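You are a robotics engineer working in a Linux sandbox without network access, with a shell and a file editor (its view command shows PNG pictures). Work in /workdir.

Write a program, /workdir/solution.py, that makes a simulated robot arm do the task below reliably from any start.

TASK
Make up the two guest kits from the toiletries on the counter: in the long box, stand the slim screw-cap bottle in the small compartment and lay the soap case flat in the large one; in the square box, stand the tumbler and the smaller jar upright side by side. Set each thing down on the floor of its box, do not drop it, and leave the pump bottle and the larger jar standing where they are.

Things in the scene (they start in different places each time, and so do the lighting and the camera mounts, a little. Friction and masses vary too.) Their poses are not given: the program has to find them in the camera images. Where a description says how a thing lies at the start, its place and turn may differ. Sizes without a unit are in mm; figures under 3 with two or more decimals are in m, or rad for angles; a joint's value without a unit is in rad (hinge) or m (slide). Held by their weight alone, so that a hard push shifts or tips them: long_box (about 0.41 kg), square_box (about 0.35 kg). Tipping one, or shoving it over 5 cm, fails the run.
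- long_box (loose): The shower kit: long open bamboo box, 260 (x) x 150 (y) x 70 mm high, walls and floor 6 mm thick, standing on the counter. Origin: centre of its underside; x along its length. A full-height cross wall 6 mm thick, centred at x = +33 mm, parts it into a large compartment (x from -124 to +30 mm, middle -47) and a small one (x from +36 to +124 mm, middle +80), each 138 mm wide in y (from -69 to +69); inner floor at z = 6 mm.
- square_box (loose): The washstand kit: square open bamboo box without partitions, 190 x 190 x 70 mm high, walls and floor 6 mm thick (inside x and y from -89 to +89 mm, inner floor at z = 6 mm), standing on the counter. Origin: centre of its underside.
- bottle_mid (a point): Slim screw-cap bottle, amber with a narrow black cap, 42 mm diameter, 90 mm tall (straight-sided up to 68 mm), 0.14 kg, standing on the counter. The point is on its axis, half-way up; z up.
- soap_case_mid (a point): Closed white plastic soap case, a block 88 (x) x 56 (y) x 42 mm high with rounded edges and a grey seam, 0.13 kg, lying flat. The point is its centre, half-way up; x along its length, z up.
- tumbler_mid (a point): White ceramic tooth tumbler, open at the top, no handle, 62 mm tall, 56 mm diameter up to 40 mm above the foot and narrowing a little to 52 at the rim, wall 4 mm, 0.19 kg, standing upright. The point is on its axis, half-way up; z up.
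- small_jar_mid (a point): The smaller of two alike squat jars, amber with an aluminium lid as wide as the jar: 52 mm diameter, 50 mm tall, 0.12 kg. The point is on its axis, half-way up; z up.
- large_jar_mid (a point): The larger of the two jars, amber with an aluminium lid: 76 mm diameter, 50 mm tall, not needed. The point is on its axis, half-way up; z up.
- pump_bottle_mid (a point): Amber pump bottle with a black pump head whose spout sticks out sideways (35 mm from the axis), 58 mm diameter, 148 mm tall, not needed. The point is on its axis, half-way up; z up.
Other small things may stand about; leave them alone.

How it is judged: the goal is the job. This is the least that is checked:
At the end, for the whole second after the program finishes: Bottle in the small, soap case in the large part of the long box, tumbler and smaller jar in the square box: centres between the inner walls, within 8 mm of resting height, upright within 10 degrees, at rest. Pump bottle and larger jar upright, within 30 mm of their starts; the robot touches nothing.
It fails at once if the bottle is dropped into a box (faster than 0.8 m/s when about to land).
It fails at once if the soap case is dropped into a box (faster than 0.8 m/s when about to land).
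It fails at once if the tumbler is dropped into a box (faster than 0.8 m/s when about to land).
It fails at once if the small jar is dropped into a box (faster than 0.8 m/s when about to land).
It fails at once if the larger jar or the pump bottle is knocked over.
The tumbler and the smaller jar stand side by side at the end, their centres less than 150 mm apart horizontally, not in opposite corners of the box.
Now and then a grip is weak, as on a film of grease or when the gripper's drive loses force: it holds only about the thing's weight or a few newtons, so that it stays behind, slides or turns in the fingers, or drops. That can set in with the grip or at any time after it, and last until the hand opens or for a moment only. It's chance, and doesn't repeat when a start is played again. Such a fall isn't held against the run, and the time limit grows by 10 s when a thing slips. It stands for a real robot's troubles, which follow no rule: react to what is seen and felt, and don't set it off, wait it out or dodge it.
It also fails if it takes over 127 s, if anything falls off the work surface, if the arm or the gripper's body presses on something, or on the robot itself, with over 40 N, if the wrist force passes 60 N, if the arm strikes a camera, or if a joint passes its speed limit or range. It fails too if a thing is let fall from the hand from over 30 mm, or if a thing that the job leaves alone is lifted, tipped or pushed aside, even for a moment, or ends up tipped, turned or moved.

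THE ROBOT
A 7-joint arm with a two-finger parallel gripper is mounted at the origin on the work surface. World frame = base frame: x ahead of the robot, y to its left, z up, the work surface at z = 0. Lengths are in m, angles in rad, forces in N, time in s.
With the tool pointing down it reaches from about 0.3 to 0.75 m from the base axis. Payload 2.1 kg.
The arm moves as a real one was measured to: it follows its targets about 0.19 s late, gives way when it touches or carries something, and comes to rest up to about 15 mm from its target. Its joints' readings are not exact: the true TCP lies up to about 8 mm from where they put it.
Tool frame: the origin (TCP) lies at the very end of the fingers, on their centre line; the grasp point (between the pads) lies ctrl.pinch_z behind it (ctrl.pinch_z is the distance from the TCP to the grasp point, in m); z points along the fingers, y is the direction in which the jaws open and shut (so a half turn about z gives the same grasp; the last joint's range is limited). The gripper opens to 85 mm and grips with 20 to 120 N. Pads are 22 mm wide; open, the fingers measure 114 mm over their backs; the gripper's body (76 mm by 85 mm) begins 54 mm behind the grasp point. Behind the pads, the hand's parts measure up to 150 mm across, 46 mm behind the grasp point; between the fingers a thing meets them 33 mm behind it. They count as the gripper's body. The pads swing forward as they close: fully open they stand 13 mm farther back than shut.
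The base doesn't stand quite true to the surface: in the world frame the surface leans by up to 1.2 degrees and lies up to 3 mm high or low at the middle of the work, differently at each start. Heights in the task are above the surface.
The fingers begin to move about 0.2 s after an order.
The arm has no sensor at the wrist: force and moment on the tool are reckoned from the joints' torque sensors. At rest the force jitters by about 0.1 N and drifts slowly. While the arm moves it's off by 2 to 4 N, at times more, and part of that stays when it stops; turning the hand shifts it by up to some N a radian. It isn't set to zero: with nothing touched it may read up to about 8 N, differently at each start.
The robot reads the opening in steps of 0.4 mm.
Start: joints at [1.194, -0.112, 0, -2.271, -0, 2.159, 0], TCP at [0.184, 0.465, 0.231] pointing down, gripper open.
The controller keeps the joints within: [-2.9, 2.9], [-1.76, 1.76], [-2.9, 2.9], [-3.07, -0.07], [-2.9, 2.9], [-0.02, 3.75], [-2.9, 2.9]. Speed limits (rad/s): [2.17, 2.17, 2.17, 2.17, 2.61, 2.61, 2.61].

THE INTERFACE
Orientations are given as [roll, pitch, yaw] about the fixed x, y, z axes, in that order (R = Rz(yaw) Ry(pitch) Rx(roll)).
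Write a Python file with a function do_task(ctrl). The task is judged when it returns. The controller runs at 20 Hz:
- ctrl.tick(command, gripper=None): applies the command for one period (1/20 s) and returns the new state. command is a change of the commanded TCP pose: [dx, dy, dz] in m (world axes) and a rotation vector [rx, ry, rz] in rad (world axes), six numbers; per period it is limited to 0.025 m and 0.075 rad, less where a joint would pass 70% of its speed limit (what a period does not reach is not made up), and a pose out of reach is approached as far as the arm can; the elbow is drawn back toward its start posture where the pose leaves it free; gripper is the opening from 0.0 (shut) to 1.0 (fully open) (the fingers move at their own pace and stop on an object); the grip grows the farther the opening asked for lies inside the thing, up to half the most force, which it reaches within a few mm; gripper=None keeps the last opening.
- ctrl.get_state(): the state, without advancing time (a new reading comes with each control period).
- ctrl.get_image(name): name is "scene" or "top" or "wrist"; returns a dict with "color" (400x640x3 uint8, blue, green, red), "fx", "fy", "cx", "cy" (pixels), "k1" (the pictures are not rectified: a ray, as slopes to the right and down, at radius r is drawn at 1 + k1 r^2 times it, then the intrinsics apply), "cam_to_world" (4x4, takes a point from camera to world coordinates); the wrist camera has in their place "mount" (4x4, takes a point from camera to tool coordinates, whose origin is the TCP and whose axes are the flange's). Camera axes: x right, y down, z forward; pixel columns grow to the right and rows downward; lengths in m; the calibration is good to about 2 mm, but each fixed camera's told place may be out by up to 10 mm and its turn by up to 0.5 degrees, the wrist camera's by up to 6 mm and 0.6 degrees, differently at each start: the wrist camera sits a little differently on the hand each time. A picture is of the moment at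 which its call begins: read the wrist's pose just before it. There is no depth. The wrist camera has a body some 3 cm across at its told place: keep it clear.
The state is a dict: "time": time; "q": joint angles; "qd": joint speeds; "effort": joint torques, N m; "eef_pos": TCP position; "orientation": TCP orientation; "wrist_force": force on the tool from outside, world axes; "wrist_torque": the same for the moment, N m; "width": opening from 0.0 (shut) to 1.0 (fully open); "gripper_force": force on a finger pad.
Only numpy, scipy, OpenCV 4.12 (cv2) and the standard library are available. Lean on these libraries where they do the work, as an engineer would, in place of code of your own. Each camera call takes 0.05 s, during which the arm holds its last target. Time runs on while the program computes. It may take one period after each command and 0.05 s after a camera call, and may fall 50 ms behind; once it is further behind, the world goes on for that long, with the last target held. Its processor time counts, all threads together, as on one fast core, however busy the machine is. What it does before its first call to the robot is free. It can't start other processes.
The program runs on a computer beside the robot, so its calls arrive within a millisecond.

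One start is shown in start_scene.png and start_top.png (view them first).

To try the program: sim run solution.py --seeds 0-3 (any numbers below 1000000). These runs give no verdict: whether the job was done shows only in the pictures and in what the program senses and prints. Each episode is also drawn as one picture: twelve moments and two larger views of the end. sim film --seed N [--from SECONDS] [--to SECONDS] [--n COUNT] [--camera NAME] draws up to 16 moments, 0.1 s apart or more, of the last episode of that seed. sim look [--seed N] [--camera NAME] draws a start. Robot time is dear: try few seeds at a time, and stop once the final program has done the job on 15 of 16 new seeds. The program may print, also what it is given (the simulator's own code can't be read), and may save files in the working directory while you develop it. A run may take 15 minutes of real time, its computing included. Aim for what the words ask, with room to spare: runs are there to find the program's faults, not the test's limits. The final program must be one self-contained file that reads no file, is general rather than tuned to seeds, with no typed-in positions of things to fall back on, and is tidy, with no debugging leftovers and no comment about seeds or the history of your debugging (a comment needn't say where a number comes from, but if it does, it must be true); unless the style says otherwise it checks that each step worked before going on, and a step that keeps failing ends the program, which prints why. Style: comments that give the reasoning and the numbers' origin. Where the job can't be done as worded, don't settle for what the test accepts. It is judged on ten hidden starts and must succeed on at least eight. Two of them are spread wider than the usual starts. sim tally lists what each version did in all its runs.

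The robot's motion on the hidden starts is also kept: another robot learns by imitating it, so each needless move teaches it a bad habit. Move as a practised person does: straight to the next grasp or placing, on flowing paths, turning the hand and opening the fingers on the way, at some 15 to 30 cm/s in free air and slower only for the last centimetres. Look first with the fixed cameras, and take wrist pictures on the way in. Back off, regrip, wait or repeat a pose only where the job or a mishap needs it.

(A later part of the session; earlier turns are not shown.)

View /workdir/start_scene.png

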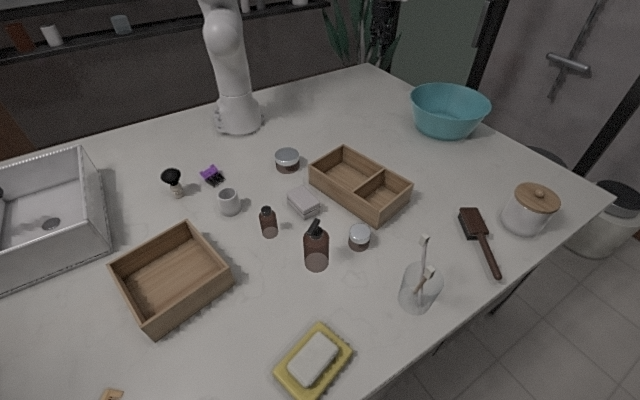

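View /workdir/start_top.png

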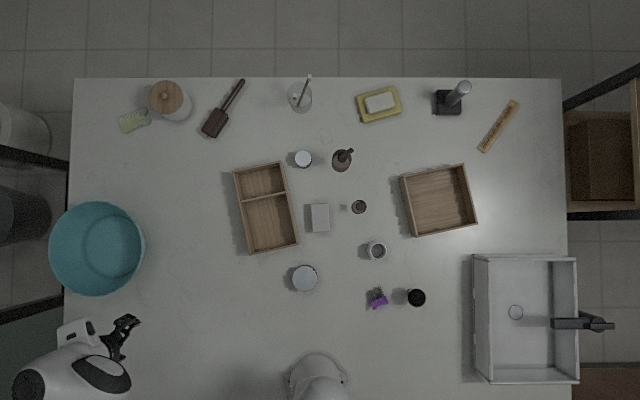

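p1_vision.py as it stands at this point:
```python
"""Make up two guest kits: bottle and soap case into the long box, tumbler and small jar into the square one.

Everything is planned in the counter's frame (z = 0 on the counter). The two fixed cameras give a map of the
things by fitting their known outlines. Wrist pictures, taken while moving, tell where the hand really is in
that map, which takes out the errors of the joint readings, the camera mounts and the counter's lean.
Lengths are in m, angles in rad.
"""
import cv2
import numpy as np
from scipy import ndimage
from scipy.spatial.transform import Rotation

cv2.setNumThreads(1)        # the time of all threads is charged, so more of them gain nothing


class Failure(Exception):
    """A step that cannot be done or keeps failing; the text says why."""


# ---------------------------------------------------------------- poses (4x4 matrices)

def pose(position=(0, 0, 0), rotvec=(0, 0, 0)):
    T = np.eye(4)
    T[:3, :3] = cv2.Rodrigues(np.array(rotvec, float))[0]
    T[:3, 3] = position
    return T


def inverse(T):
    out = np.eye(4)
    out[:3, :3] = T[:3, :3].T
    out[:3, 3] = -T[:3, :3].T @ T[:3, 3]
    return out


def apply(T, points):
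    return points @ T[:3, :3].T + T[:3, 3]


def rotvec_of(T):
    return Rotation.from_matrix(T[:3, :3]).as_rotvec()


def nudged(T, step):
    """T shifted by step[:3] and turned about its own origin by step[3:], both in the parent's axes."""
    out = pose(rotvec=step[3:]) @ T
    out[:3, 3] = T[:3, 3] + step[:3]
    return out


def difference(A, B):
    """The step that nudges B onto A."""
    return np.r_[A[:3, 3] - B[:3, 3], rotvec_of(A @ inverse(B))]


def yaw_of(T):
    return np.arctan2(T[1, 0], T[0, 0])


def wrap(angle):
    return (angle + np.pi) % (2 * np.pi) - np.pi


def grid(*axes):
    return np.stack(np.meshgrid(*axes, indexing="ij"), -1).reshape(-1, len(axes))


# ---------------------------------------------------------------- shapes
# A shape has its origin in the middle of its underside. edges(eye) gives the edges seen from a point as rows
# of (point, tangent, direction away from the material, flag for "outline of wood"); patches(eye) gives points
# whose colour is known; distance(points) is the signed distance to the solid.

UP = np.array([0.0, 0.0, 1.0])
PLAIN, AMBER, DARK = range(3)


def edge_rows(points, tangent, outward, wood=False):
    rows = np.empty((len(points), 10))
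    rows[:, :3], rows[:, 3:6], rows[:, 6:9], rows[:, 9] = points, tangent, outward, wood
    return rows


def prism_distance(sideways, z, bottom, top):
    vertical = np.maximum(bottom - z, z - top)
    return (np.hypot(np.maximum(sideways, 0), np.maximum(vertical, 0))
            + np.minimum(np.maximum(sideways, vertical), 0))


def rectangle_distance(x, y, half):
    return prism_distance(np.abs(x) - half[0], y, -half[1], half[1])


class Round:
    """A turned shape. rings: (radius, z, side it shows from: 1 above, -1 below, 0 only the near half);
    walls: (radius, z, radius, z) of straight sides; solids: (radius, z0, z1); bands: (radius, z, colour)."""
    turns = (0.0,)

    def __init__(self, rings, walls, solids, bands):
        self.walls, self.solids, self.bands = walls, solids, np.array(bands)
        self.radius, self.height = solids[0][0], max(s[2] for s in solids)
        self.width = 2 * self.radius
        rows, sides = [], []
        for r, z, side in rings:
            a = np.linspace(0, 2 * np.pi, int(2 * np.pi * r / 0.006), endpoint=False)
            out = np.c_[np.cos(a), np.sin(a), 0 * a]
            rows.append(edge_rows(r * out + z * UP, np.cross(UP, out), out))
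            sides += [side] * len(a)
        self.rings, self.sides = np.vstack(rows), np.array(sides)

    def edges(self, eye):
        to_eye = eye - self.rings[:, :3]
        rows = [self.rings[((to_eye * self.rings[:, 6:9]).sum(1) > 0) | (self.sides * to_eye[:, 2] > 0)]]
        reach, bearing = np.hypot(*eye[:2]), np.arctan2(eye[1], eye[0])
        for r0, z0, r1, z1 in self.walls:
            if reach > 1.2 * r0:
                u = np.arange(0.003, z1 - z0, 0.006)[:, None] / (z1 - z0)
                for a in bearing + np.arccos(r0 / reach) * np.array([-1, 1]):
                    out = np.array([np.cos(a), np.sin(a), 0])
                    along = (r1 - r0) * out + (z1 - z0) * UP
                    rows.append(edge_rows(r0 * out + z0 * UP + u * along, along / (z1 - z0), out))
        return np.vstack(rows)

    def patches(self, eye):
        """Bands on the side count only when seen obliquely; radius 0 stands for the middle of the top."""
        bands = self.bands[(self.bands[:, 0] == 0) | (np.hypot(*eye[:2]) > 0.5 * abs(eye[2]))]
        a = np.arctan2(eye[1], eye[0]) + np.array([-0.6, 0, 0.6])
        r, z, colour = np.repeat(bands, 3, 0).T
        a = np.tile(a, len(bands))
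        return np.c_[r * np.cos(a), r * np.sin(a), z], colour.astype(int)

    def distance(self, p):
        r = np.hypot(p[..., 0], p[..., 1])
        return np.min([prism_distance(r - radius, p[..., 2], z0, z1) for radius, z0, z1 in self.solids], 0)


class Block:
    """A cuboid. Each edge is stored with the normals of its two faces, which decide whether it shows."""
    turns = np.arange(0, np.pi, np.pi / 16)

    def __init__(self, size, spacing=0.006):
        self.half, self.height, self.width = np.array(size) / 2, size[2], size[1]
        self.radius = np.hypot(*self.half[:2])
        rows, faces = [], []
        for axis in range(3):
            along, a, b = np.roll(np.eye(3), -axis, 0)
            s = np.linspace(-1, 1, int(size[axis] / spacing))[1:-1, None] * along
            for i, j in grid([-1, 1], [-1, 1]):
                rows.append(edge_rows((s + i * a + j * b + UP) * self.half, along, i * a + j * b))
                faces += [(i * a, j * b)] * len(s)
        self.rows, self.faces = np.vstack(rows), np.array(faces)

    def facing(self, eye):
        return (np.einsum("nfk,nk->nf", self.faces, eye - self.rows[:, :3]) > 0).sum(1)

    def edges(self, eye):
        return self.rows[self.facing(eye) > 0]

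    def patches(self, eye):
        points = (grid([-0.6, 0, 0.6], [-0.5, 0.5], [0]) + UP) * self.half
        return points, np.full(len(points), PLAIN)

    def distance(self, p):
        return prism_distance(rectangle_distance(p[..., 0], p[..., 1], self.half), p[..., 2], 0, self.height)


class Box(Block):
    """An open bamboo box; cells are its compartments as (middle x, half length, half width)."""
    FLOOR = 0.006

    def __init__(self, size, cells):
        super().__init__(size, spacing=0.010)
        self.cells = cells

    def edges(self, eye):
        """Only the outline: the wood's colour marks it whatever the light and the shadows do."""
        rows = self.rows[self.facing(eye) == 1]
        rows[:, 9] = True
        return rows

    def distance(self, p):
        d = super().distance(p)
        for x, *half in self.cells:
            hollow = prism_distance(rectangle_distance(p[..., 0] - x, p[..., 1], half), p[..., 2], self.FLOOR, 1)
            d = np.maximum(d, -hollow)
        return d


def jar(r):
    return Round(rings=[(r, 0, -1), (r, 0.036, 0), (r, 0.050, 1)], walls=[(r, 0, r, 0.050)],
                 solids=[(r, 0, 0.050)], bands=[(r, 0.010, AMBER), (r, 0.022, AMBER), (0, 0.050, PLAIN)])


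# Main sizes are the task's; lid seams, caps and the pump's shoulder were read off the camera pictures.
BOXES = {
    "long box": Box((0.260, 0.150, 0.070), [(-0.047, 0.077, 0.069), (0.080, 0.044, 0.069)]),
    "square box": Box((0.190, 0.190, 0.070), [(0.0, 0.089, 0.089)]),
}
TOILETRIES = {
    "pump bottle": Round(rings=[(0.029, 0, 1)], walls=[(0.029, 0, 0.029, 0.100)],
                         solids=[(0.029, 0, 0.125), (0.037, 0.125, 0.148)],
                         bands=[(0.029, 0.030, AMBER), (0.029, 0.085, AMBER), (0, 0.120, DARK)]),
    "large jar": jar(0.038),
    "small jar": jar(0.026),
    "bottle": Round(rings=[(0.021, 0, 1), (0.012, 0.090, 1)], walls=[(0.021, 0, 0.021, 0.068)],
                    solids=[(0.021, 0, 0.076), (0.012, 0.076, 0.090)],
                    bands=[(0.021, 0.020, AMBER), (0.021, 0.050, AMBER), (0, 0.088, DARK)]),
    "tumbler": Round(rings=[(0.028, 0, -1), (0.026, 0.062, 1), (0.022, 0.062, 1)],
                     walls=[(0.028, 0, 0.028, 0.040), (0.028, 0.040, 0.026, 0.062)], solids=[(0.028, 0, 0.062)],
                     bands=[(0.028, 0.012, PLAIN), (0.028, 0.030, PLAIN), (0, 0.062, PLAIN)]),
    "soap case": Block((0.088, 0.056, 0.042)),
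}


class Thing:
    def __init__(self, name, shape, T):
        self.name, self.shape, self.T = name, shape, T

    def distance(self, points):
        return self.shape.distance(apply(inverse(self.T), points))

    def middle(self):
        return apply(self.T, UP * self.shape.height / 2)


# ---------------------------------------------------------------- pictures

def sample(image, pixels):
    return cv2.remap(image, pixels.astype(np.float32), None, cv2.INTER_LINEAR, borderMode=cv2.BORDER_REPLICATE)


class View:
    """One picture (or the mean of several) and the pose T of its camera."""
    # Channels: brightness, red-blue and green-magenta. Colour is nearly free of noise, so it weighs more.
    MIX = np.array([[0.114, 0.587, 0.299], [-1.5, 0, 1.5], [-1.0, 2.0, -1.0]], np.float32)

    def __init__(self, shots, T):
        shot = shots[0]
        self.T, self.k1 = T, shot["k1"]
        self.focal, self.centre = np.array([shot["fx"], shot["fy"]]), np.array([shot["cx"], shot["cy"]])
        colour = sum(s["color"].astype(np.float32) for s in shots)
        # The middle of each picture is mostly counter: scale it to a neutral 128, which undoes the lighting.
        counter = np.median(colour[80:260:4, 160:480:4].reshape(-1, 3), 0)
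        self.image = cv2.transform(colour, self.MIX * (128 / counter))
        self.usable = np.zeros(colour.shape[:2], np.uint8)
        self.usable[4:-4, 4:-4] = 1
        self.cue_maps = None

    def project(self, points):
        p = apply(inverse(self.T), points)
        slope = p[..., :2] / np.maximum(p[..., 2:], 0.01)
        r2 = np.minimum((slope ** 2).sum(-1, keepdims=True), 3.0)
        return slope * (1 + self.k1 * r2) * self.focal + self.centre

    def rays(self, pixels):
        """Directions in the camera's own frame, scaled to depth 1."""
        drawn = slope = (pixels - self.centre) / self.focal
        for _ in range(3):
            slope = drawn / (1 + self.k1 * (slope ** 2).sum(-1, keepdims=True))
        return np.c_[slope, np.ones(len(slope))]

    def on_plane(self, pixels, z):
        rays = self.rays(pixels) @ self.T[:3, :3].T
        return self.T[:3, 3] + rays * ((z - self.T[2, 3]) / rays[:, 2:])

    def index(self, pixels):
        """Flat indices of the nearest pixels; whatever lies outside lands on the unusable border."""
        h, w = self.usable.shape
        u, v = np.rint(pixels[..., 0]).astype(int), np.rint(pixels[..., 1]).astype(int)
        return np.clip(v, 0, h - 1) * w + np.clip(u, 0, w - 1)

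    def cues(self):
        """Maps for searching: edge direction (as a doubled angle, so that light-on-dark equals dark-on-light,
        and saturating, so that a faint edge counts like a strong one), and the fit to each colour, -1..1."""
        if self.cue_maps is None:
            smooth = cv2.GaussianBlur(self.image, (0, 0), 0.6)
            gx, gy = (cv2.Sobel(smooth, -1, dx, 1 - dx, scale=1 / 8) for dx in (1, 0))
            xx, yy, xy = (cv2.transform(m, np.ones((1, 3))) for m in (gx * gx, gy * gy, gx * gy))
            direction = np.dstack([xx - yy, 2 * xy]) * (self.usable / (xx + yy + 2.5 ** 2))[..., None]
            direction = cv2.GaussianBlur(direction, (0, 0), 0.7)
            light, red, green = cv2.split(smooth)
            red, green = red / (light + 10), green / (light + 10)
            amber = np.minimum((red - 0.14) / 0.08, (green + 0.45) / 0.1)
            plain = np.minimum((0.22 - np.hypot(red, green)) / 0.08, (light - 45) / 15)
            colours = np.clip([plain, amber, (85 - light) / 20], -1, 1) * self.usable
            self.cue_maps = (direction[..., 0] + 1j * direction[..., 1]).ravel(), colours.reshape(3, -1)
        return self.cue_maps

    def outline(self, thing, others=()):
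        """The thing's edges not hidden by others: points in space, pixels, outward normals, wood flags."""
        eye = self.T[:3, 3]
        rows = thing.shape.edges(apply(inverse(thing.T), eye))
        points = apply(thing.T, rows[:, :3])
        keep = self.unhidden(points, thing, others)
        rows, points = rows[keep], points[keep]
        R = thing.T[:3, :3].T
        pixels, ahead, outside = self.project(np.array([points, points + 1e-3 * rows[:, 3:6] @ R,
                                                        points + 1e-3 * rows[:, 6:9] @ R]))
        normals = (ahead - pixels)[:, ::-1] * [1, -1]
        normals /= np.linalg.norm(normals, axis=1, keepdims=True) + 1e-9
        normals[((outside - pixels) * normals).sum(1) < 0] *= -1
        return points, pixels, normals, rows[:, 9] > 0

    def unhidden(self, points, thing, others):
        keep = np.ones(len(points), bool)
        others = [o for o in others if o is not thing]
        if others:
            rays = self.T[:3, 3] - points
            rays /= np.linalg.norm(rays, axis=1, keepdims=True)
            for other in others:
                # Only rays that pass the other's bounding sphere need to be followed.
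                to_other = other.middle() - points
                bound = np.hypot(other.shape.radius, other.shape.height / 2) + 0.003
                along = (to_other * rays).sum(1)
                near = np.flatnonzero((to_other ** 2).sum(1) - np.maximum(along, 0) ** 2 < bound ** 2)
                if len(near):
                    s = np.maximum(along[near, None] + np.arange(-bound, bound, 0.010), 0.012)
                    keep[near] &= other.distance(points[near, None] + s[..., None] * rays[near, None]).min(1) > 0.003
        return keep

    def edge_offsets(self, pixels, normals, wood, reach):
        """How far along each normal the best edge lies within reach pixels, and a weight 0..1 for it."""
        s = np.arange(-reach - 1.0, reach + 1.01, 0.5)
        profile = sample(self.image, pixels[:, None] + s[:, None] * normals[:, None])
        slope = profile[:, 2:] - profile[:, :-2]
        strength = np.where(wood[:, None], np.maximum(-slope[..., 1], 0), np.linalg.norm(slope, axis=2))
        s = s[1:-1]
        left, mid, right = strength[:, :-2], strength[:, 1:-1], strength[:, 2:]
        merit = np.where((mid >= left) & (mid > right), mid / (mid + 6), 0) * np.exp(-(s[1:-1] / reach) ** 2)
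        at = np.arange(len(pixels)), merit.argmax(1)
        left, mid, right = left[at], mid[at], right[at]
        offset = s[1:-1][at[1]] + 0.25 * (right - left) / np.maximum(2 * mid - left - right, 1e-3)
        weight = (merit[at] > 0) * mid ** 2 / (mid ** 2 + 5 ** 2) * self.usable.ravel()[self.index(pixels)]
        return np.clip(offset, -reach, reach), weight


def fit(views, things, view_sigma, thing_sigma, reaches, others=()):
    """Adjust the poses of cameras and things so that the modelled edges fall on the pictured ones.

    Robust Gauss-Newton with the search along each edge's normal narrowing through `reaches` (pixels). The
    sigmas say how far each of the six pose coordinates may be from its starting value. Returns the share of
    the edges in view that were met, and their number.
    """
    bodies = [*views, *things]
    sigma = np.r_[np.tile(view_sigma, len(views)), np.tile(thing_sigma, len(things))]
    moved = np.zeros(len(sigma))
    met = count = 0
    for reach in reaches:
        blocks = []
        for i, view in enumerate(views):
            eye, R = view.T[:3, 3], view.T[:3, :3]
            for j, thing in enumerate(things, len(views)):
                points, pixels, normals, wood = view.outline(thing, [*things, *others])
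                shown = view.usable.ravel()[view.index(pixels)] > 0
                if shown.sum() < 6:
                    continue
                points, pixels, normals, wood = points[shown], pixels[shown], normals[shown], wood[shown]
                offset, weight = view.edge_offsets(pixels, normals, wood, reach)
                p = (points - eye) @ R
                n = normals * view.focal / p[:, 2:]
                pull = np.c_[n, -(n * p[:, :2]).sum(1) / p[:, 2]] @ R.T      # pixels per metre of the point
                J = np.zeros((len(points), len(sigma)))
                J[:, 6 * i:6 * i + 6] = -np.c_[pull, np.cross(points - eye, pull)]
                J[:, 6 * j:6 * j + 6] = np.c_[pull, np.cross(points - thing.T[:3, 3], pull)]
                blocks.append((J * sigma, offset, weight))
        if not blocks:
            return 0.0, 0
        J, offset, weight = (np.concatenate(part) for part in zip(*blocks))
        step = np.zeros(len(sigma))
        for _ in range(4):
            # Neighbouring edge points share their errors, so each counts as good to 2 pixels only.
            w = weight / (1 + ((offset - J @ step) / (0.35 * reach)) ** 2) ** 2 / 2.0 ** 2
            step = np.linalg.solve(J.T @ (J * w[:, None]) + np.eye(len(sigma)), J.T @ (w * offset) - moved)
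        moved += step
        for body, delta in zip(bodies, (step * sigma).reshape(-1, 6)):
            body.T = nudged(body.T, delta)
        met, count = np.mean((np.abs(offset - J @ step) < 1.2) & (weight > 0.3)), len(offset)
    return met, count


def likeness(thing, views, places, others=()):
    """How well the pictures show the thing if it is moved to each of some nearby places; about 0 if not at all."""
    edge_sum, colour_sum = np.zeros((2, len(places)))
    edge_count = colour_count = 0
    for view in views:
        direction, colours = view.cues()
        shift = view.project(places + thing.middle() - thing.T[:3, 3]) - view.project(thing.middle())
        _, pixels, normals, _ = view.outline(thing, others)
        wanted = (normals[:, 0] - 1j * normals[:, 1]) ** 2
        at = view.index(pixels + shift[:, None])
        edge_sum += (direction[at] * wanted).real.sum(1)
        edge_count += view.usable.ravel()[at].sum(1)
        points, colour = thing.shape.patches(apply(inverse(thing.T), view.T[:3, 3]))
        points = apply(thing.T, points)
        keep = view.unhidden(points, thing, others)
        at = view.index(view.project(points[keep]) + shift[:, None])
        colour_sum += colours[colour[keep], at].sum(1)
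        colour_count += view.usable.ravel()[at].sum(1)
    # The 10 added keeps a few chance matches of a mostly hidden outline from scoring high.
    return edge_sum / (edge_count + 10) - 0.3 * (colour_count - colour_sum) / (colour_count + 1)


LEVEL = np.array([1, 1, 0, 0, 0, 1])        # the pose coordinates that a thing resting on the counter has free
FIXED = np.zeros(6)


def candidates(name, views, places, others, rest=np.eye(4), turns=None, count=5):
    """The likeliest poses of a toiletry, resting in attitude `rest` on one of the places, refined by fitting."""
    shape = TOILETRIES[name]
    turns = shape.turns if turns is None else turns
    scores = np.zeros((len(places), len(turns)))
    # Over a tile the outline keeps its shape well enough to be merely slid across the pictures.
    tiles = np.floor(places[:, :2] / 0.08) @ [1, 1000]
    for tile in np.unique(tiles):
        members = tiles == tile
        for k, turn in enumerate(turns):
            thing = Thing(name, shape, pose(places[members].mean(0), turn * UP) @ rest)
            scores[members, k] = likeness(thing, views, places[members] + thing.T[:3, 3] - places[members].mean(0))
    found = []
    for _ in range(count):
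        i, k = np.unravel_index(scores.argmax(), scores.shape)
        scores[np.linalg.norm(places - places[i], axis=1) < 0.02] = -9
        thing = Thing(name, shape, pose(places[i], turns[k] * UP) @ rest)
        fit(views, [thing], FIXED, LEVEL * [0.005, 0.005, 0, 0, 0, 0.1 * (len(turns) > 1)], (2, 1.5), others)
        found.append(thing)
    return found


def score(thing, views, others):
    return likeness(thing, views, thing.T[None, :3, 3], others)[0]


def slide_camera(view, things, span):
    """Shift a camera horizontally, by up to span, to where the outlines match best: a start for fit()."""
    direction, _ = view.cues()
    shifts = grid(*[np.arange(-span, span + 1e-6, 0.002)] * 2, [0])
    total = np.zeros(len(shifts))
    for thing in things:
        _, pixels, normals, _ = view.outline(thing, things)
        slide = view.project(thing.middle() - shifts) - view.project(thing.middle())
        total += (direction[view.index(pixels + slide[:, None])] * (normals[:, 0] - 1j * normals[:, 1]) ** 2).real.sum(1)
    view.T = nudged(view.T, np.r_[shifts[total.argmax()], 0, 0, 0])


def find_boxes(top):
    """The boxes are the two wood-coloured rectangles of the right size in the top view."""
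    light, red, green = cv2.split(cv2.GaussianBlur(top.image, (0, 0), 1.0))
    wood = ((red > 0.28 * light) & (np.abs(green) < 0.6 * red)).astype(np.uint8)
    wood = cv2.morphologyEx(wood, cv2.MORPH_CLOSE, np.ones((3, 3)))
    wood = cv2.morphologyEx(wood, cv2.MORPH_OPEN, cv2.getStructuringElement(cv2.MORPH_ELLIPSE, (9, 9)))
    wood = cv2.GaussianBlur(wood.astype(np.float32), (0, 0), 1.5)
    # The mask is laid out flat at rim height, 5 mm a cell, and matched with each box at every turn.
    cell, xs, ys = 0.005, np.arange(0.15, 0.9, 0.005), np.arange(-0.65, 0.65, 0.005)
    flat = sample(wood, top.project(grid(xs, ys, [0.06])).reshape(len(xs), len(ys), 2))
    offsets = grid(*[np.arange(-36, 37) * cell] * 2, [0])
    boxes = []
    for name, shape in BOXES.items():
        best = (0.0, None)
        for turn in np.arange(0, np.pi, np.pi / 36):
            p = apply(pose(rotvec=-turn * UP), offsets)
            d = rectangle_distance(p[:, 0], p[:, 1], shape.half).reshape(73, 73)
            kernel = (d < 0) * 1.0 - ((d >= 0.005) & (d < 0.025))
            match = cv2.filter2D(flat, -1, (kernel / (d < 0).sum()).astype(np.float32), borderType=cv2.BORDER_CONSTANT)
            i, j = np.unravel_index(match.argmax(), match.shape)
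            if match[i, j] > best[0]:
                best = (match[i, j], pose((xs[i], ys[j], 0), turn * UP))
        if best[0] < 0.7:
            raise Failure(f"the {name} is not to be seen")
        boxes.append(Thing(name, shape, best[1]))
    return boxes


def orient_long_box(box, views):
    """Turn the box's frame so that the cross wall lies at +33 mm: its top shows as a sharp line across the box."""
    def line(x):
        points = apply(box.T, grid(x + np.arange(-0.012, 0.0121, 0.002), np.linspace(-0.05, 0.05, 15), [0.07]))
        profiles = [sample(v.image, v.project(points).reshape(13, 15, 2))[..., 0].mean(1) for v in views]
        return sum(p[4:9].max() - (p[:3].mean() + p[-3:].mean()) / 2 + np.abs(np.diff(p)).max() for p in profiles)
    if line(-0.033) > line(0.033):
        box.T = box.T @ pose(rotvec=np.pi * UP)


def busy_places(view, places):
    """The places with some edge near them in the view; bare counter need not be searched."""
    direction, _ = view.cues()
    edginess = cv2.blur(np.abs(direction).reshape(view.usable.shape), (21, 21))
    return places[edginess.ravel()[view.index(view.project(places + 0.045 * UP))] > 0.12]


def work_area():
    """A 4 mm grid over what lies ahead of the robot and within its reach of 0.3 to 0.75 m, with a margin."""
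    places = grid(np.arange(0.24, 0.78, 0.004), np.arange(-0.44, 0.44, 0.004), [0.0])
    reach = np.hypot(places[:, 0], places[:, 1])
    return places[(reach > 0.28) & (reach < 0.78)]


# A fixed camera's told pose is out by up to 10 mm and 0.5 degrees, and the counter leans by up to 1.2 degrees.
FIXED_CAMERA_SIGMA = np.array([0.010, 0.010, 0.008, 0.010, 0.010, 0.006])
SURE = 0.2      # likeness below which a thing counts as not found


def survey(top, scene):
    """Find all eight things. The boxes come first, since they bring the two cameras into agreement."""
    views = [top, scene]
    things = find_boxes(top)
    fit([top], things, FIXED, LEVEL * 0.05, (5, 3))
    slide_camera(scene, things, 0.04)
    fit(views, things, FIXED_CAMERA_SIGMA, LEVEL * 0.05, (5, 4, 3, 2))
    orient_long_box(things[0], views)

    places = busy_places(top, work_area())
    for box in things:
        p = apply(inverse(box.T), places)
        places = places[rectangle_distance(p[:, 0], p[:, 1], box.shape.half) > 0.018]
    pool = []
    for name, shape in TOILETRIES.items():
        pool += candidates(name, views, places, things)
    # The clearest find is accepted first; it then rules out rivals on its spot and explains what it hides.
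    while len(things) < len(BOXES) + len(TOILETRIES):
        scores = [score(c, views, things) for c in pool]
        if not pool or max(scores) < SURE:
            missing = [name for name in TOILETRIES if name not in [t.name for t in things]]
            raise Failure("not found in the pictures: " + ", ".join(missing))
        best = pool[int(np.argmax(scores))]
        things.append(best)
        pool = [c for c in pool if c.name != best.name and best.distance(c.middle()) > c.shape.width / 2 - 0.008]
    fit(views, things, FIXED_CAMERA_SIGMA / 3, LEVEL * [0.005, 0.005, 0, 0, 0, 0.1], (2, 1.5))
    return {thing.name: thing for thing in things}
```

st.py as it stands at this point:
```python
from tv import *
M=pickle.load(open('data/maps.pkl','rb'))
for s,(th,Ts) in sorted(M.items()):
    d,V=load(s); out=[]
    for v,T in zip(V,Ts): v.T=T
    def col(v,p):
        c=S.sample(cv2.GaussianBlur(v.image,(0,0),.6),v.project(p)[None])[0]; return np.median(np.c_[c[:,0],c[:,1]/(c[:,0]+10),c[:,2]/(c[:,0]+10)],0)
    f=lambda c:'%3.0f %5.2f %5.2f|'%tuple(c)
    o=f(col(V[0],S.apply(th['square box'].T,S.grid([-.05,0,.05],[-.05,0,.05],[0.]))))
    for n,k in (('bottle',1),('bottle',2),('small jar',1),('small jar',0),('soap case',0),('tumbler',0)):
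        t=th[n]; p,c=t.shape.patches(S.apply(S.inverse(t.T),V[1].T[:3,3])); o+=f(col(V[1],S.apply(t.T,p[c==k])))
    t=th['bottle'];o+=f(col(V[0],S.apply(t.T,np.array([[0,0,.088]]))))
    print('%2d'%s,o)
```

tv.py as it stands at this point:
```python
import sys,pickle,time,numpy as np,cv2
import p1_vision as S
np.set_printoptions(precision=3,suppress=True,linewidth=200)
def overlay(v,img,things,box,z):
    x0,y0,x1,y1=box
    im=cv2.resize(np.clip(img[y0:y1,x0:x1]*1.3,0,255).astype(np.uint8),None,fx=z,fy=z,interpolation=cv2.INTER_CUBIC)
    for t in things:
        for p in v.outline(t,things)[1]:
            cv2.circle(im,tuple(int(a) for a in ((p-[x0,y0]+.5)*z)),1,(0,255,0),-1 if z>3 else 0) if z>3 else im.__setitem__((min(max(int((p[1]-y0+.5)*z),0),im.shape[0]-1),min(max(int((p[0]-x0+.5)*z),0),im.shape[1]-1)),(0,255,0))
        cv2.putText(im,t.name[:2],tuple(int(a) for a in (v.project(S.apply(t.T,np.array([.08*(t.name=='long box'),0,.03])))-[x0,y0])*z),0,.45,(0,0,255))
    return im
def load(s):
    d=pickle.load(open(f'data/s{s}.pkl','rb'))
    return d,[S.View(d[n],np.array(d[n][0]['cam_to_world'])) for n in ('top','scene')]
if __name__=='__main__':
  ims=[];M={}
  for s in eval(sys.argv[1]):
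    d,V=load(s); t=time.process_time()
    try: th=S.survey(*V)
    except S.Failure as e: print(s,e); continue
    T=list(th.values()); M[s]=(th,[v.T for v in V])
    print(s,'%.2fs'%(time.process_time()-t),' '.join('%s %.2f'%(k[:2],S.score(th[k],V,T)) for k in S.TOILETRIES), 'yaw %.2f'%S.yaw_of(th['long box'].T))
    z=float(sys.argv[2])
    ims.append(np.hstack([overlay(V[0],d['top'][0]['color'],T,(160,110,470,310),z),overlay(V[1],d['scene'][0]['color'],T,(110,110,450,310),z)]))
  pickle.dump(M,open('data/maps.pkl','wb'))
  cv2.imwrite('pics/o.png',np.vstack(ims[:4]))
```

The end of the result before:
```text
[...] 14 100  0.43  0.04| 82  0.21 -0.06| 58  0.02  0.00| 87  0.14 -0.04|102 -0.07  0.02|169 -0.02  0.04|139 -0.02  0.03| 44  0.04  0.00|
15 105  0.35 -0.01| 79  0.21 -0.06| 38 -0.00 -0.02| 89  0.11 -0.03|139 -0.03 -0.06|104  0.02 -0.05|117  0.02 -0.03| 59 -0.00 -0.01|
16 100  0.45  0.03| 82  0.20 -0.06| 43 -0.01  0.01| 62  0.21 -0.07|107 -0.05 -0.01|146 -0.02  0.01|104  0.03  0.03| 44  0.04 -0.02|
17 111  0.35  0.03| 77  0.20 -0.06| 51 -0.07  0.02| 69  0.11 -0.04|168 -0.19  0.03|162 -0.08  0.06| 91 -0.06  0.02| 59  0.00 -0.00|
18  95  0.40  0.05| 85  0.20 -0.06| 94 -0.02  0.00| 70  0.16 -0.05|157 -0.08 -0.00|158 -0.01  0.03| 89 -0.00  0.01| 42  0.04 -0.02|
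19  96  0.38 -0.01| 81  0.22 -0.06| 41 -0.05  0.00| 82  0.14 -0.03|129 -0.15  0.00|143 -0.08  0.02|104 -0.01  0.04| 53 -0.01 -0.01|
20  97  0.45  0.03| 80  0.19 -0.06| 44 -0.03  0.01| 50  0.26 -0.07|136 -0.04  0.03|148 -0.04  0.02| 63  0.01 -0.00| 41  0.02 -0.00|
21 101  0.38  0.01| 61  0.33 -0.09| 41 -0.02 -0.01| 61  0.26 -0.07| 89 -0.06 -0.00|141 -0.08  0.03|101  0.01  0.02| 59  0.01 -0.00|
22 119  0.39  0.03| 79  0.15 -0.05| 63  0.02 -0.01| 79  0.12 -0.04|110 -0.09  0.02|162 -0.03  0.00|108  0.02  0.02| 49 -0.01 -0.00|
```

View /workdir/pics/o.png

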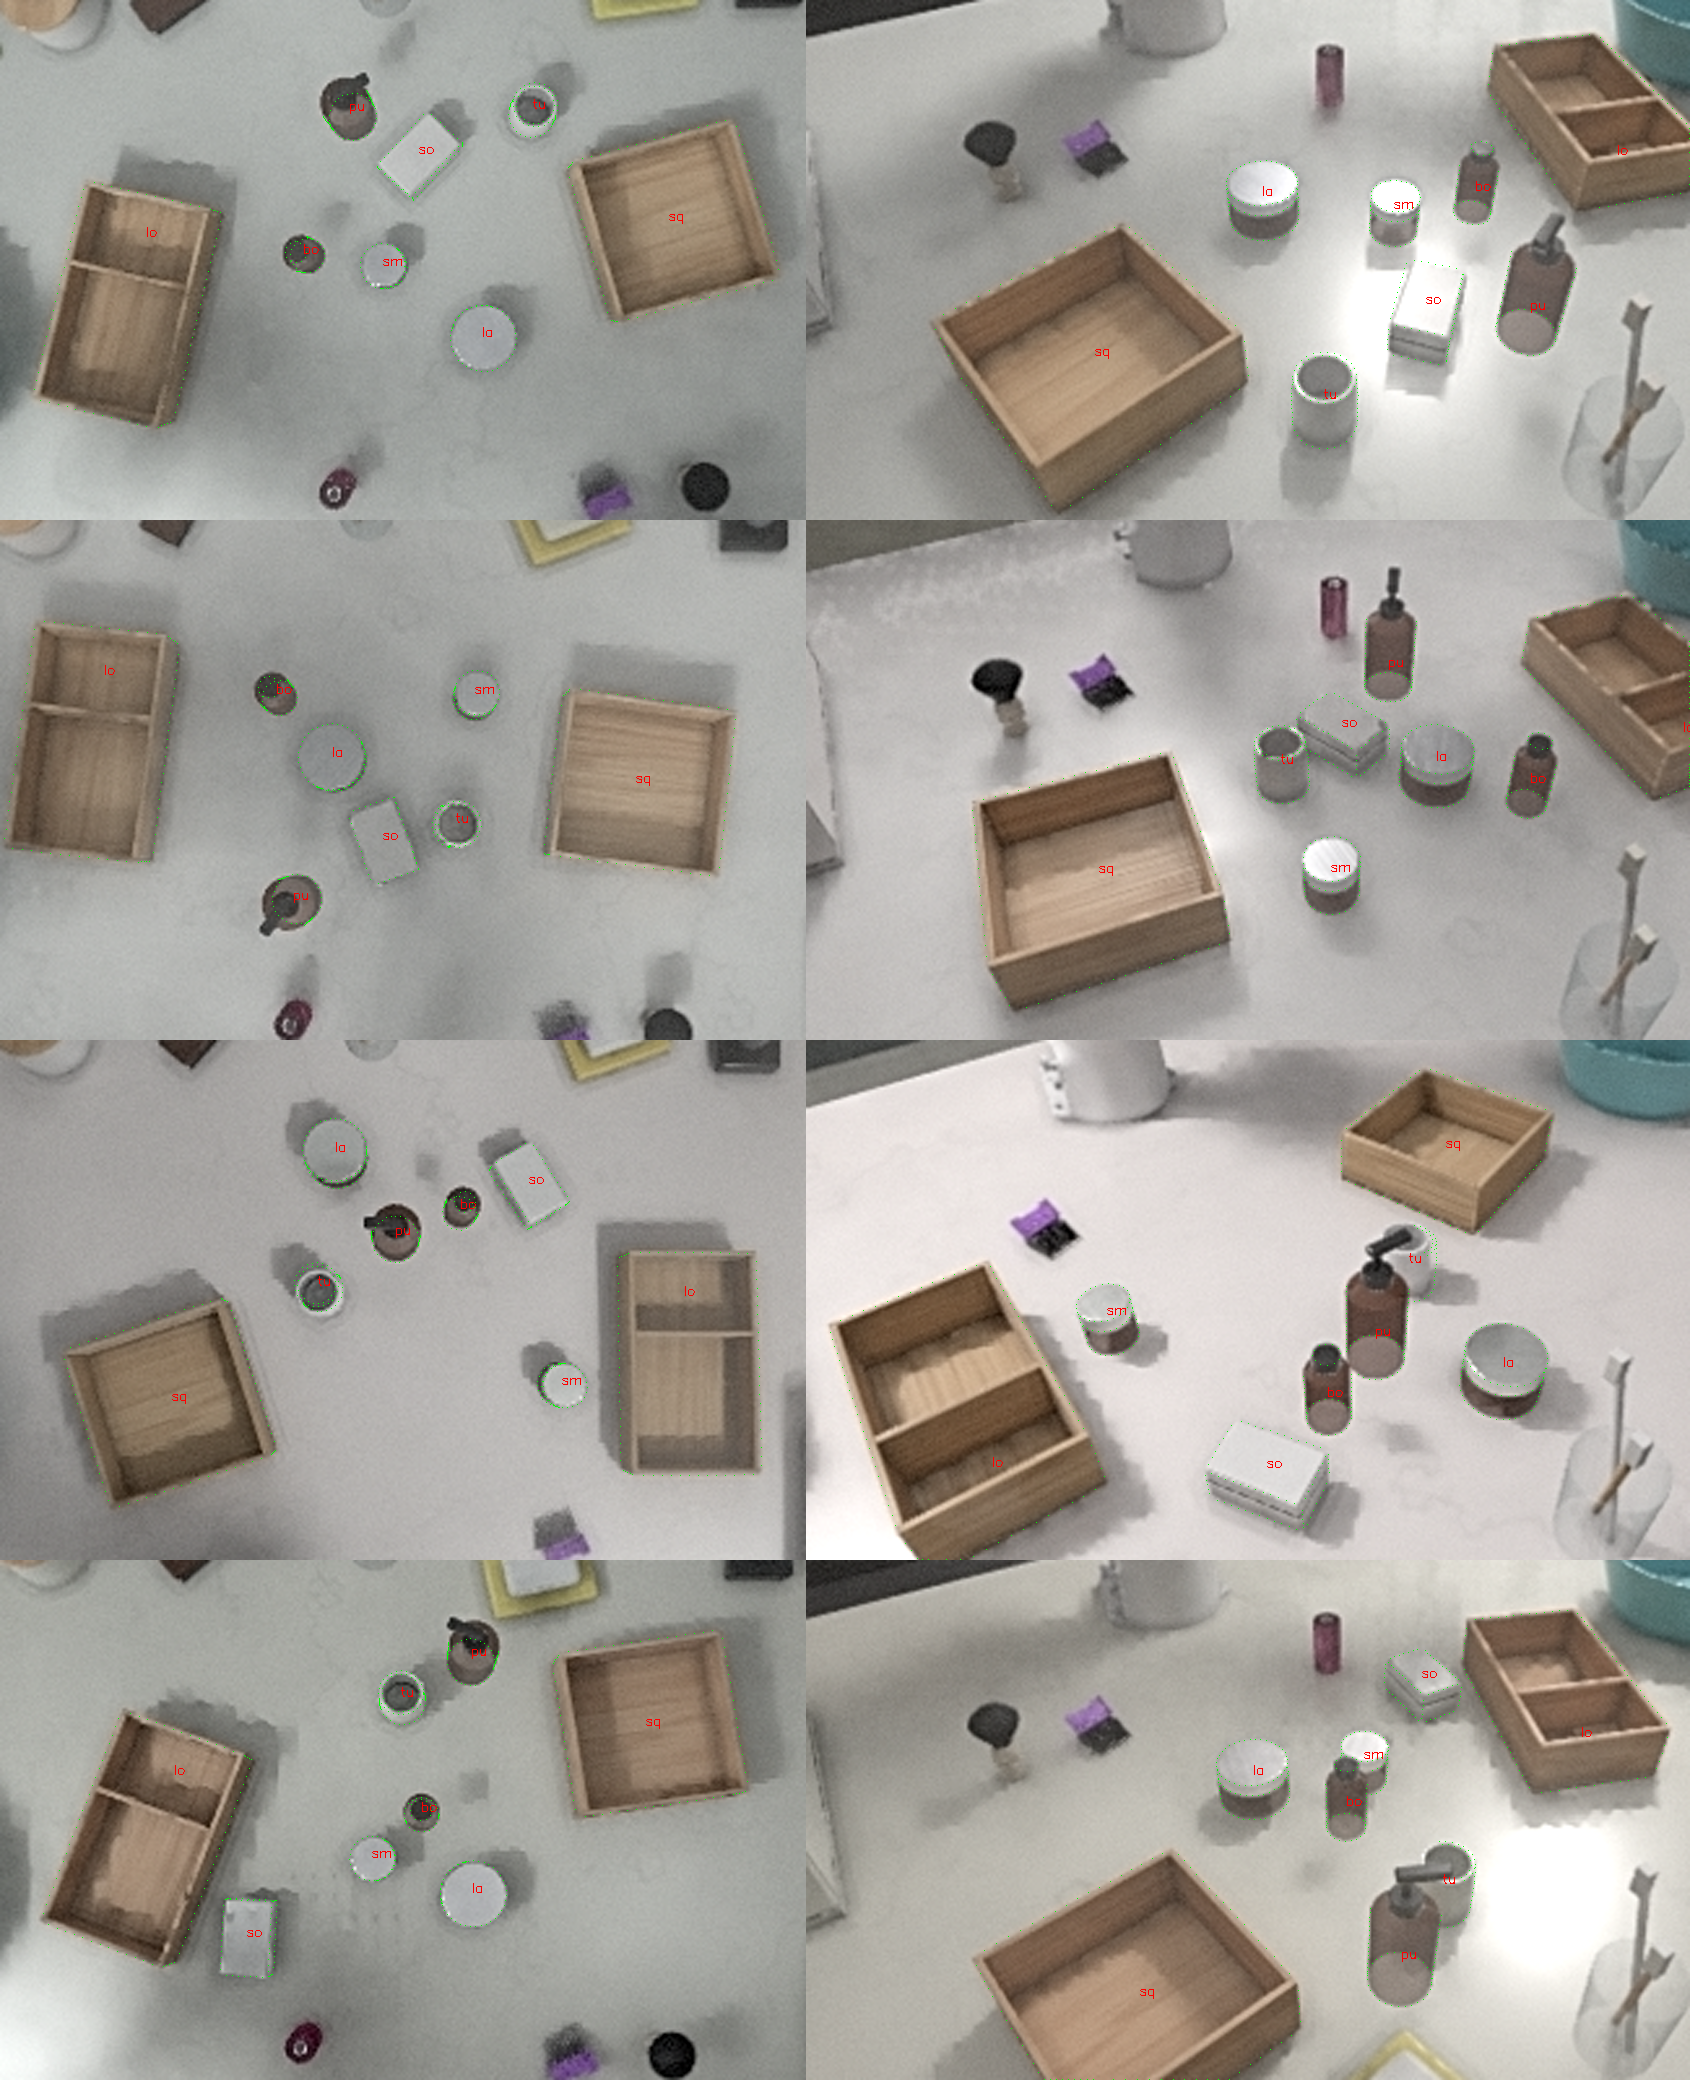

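```bash
cd /workdir; python3 - <<'E'
s=open('p1_vision.py').read()
s=s.replace("""            amber = np.minimum((red - 0.14) / 0.08, (green + 0.45) / 0.1)
            plain = np.minimum((0.22 - np.hypot(red, green)) / 0.08, (light - 45) / 15)
            colours = np.clip([plain, amber, (85 - light) / 20], -1, 1) * self.usable
""","""            # In the pictures amber shows a red share of 0.1 to 0.3, white and aluminium -0.2 to 0.05.
            amber = np.minimum((red - 0.05) / 0.05, (green + 0.25) / 0.08)
            plain = np.min([(0.12 - red) / 0.06, (0.2 - np.abs(green)) / 0.08, (light - 45) / 15], 0)
            colours = np.clip([plain, amber, (100 - light) / 30], -1, 1) * self.usable
""")
a=s.index("    wood = ((red > 0.28"); b=s.index("    # The mask is laid")
s=s[:a]+"""    # Bamboo shows a red share of 0.3 to 0.45, less under glare; the counter about 0.
    wood = np.clip((red / (light + 10) - 0.10) / 0.12, 0, 1) * (np.abs(green) < 0.6 * red)
"""+s[b:]
s=s.replace("best[0] < 0.7","best[0] < 0.55")
open('p1_vision.py','w').write(s)
E
cat > st.py <<'E'
from tv import *
import cProfile,pstats
M={}
for s in range(24):
    d,V=load(s); pool=[]
    oc=S.candidates
    def c(*a,**k):
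        r=oc(*a,**k); pool.extend(r); return r
    S.candidates=c
    try: th=S.survey(*V)
    except S.Failure as e: print(s,e); continue
    finally: S.candidates=oc
    T=list(th.values()); M[s]=(th,[v.T for v in V]); o=''
    for n in S.TOILETRIES:
        riv=[(S.score(c,V,[t for t in T if t.distance(c.middle())>.01]),c) for c in pool if c.name==n and np.linalg.norm(c.middle()-th[n].middle())>.02]
        r=max(riv,key=lambda a:a[0]); w=min(T,key=lambda t:t.distance(r[1].middle()))
        o+='%s %.2f/%.2f%s '%(n[:2],S.score(th[n],V,T),r[0],w.name[:2] if w.distance(r[1].middle())<.01 else '--')
    # gaps
    g=''
    for n in ('bottle','tumbler','small jar','soap case'):
        t=th[n]; p=S.apply(t.T,t.shape.edges(np.array([0,0,-1.]))[:,:3]); p[:,2]=.02
        dd,nn=min((u.distance(p).min(),u.name[:2]) for u in T if u is not t); g+=' %s%3.0f'%(nn,dd*1e3)
    print('%2d'%s,o,g, 'r %.2f-%.2f'%(min(np.hypot(*t.T[:2,3]) for t in T),max(np.hypot(*t.T[:2,3]) for t in T)))
pickle.dump(M,open('data/maps.pkl','wb'))
d,V=load(3); cProfile.run('S.survey(*V)','/tmp/p'); pstats.Stats('/tmp/p').sort_stats('cumtime').print_stats(14)
E
OMP_NUM_THREADS=1 python3 st.py
```

```text
Traceback (most recent call last):
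  File "/workdir/st.py", line 22, in <module>
    dd,nn=min((u.distance(p).min(),u.name[:2]) for u in T if u is not t); g+=' %s%3.0f'%(nn,dd*1e3)
          ~~~^^^^^^^^^^^^^^^^^^^^^^^^^^^^^^^^^^^^^^^^^^^^^^^^^^^^^^^^^^^
  File "/workdir/st.py", line 22, in <genexpr>
    dd,nn=min((u.distance(p).min(),u.name[:2]) for u in T if u is not t); g+=' %s%3.0f'%(nn,dd*1e3)
               ~~~~~~~~~~~~~~~~~^^
ValueError: zero-size array to reduction operation minimum which has no identity
```

```bash
cd /workdir; sed -i 's/np.array(\[0,0,-1.\])/np.array([0,0,1.])/' st.py; OMP_NUM_THREADS=1 python3 st.py
```

```text
 0 pu 0.69/0.10pu la 0.66/0.26tu sm 0.63/0.39tu bo 0.58/0.20pu tu 0.64/0.33sm so 0.47/0.34tu   sm 32 pu 42 bo 32 lo 37 r 0.43-0.73
 1 pu 0.73/0.15pu la 0.59/0.24la sm 0.53/0.35la bo 0.66/0.36pu tu 0.60/0.44-- so 0.52/0.34--   tu 68 lo 35 pu 30 sm 47 r 0.30-0.71
 2 pu 0.68/0.25pu la 0.63/0.16sm sm 0.60/0.24la bo 0.68/0.28pu tu 0.56/0.31so so 0.67/0.26--   pu 58 so 58 so 54 pu 33 r 0.44-0.69
 3 pu 0.74/0.12bo la 0.65/0.17-- sm 0.47/0.35pu bo 0.65/0.42pu tu 0.46/0.27-- so 0.51/0.29la   lo108 sq 32 so 31 sm 31 r 0.40-0.69
 4 pu 0.73/0.18pu la 0.69/0.14sm sm 0.62/0.31la bo 0.68/0.30pu tu 0.55/0.38sm so 0.64/0.31--   pu 36 lo 56 la 44 tu 58 r 0.44-0.73
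 5 pu 0.70/0.14pu la 0.65/0.08-- sm 0.48/0.34la bo 0.64/0.28pu tu 0.61/0.33sm so 0.62/0.30so   lo 29 la 70 so 41 sm 41 r 0.47-0.74
 6 pu 0.72/0.17bo la 0.57/0.19sm sm 0.58/0.32pu bo 0.63/0.37pu tu 0.51/0.37sm so 0.49/0.23--   la 41 so 33 sq 79 la 29 r 0.41-0.67
 7 pu 0.78/0.23pu la 0.66/0.17sm sm 0.54/0.28la bo 0.65/0.30pu tu 0.53/0.29-- so 0.52/0.29la   pu 67 sm 52 tu 50 bo 67 r 0.44-0.68
 8 pu 0.76/0.24pu la 0.67/0.00-- sm 0.54/0.27pu bo 0.64/0.39pu tu 0.57/0.33-- so 0.54/0.31--   tu 39 bo 41 pu 28 la 32 r 0.43-0.67
 9 pu 0.69/0.25pu la 0.70/0.30sm sm 0.58/0.35la bo 0.67/0.31pu tu 0.58/0.26-- so 0.60/0.36so   pu 64 pu 77 lo 29 sm 64 r 0.48-0.73
10 pu 0.73/0.13pu la 0.60/-0.02-- sm 0.49/0.32tu bo 0.45/0.26pu tu 0.65/0.43sm so 0.61/0.39so   sm 50 sq 54 bo 50 pu 40 r 0.43-0.71
11 pu 0.75/0.21pu la 0.62/0.09-- sm 0.50/0.34la bo 0.76/0.31pu tu 0.60/0.22-- so 0.54/0.32la   la 66 sm 60 so 32 sm 32 r 0.42-0.71
12 pu 0.78/0.22bo la 0.63/0.18sm sm 0.50/0.35pu bo 0.59/0.35pu tu 0.51/0.22-- so 0.50/0.31so   sq 30 so 30 so 35 tu 28 r 0.48-0.72
13 pu 0.70/0.17pu la 0.62/-0.02-- sm 0.54/0.23la bo 0.63/0.28pu tu 0.50/0.32sm so 0.58/0.35so   tu 46 bo 48 la 55 sq 39 r 0.44-0.72
14 pu 0.79/0.14-- la 0.72/0.22-- sm 0.59/0.33pu bo 0.65/0.35pu tu 0.64/0.40sm so 0.60/0.36so   tu 46 sq 36 so 44 sm 43 r 0.52-0.65
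15 pu 0.71/0.26pu la 0.71/0.23sm sm 0.63/0.34la bo 0.72/0.32pu tu 0.57/0.37sm so 0.56/0.25la   pu 53 sm 58 tu 56 pu 36 r 0.52-0.72
16 pu 0.75/0.34pu la 0.55/0.19sm sm 0.56/0.28la bo 0.65/0.31pu tu 0.54/0.24-- so 0.49/0.33so   sm 38 sm 43 bo 38 la 59 r 0.44-0.70
17 pu 0.71/0.18pu la 0.73/0.21sm sm 0.67/0.35la bo 0.67/0.34pu tu 0.57/0.41sm so 0.53/0.29la   sq 33 so 33 pu 87 tu 31 r 0.41-0.64
18 pu 0.66/0.22pu la 0.59/0.28sm sm 0.49/0.28la bo 0.62/0.28pu tu 0.46/0.20so so 0.52/0.29la   lo 31 pu 56 bo 43 lo 45 r 0.48-0.70
19 pu 0.71/0.15pu la 0.72/0.20sm sm 0.61/0.38la bo 0.69/0.37pu tu 0.61/0.35sm so 0.56/0.30la   so 70 lo 41 bo 87 pu 39 r 0.43-0.70
20 pu 0.74/0.12bo la 0.59/0.24sm sm 0.59/0.41tu bo 0.66/0.31pu tu 0.41/0.31-- so 0.55/0.30la   pu 36 pu 66 lo 50 bo 39 r 0.46-0.70
21 pu 0.75/0.25bo la 0.61/0.29sm sm 0.55/0.38la bo 0.70/0.33pu tu 0.51/0.33-- so 0.58/0.26la   la 69 bo 83 sq 73 pu 33 r 0.48-0.72
22 pu 0.67/0.34pu la 0.66/0.17sm sm 0.57/0.28tu bo 0.69/0.36pu tu 0.56/0.34sm so 0.55/0.35sm   sm 43 lo 67 bo 43 la 82 r 0.41-0.72
23 pu 0.76/0.15pu la 0.65/0.27sm sm 0.63/0.34la bo 0.67/0.36pu tu 0.45/0.44sm so 0.49/0.28sm   sm 29 sq 32 bo 29 la 50 r 0.41-0.77
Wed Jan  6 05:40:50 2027    /tmp/p

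         822711 function calls in 2.725 seconds

   Ordered by: cumulative time
   List reduced from 200 to 14 due to restriction <14>

   ncalls  tottime  percall  cumtime  percall filename:lineno(function)
        1    0.000    0.000    2.725    2.725 {built-in method builtins.exec}
        1    0.000    0.000    2.725    2.725 <string>:1(<module>)
        1    0.001    0.001    2.725    2.725 /workdir/p1_vision.py:500(survey)
        6    0.176    0.029    2.354    0.392 /workdir/p1_vision.py:407(candidates)
     1432    0.678    0.000    2.106    0.001 /workdir/p1_vision.py:381(likeness)
     3038    0.133    0.000    0.509    0.000 /workdir/p1_vision.py:289(outline)
    11640    0.164    0.000    0.343    0.000 /workdir/p1_vision.py:248(project)
     6075    0.110    0.000    0.322    0.000 /workdir/p1_vision.py:265(index)
     2084    0.012    0.000    0.181    0.000 /workdir/p1_vision.py:158(patches)
        1    0.005    0.005    0.177    0.177 /workdir/p1_vision.py:445(find_boxes)
    39676    0.165    0.000    0.165    0.000 {method 'reduce' of 'numpy.ufunc' objects}
    32946    0.017    0.000    0.163    0.000 {method 'sum' of 'numpy.ndarray' objects}
     2090    0.011    0.000    0.162    0.000 /workdir/p1_vision.py:64(grid)
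```

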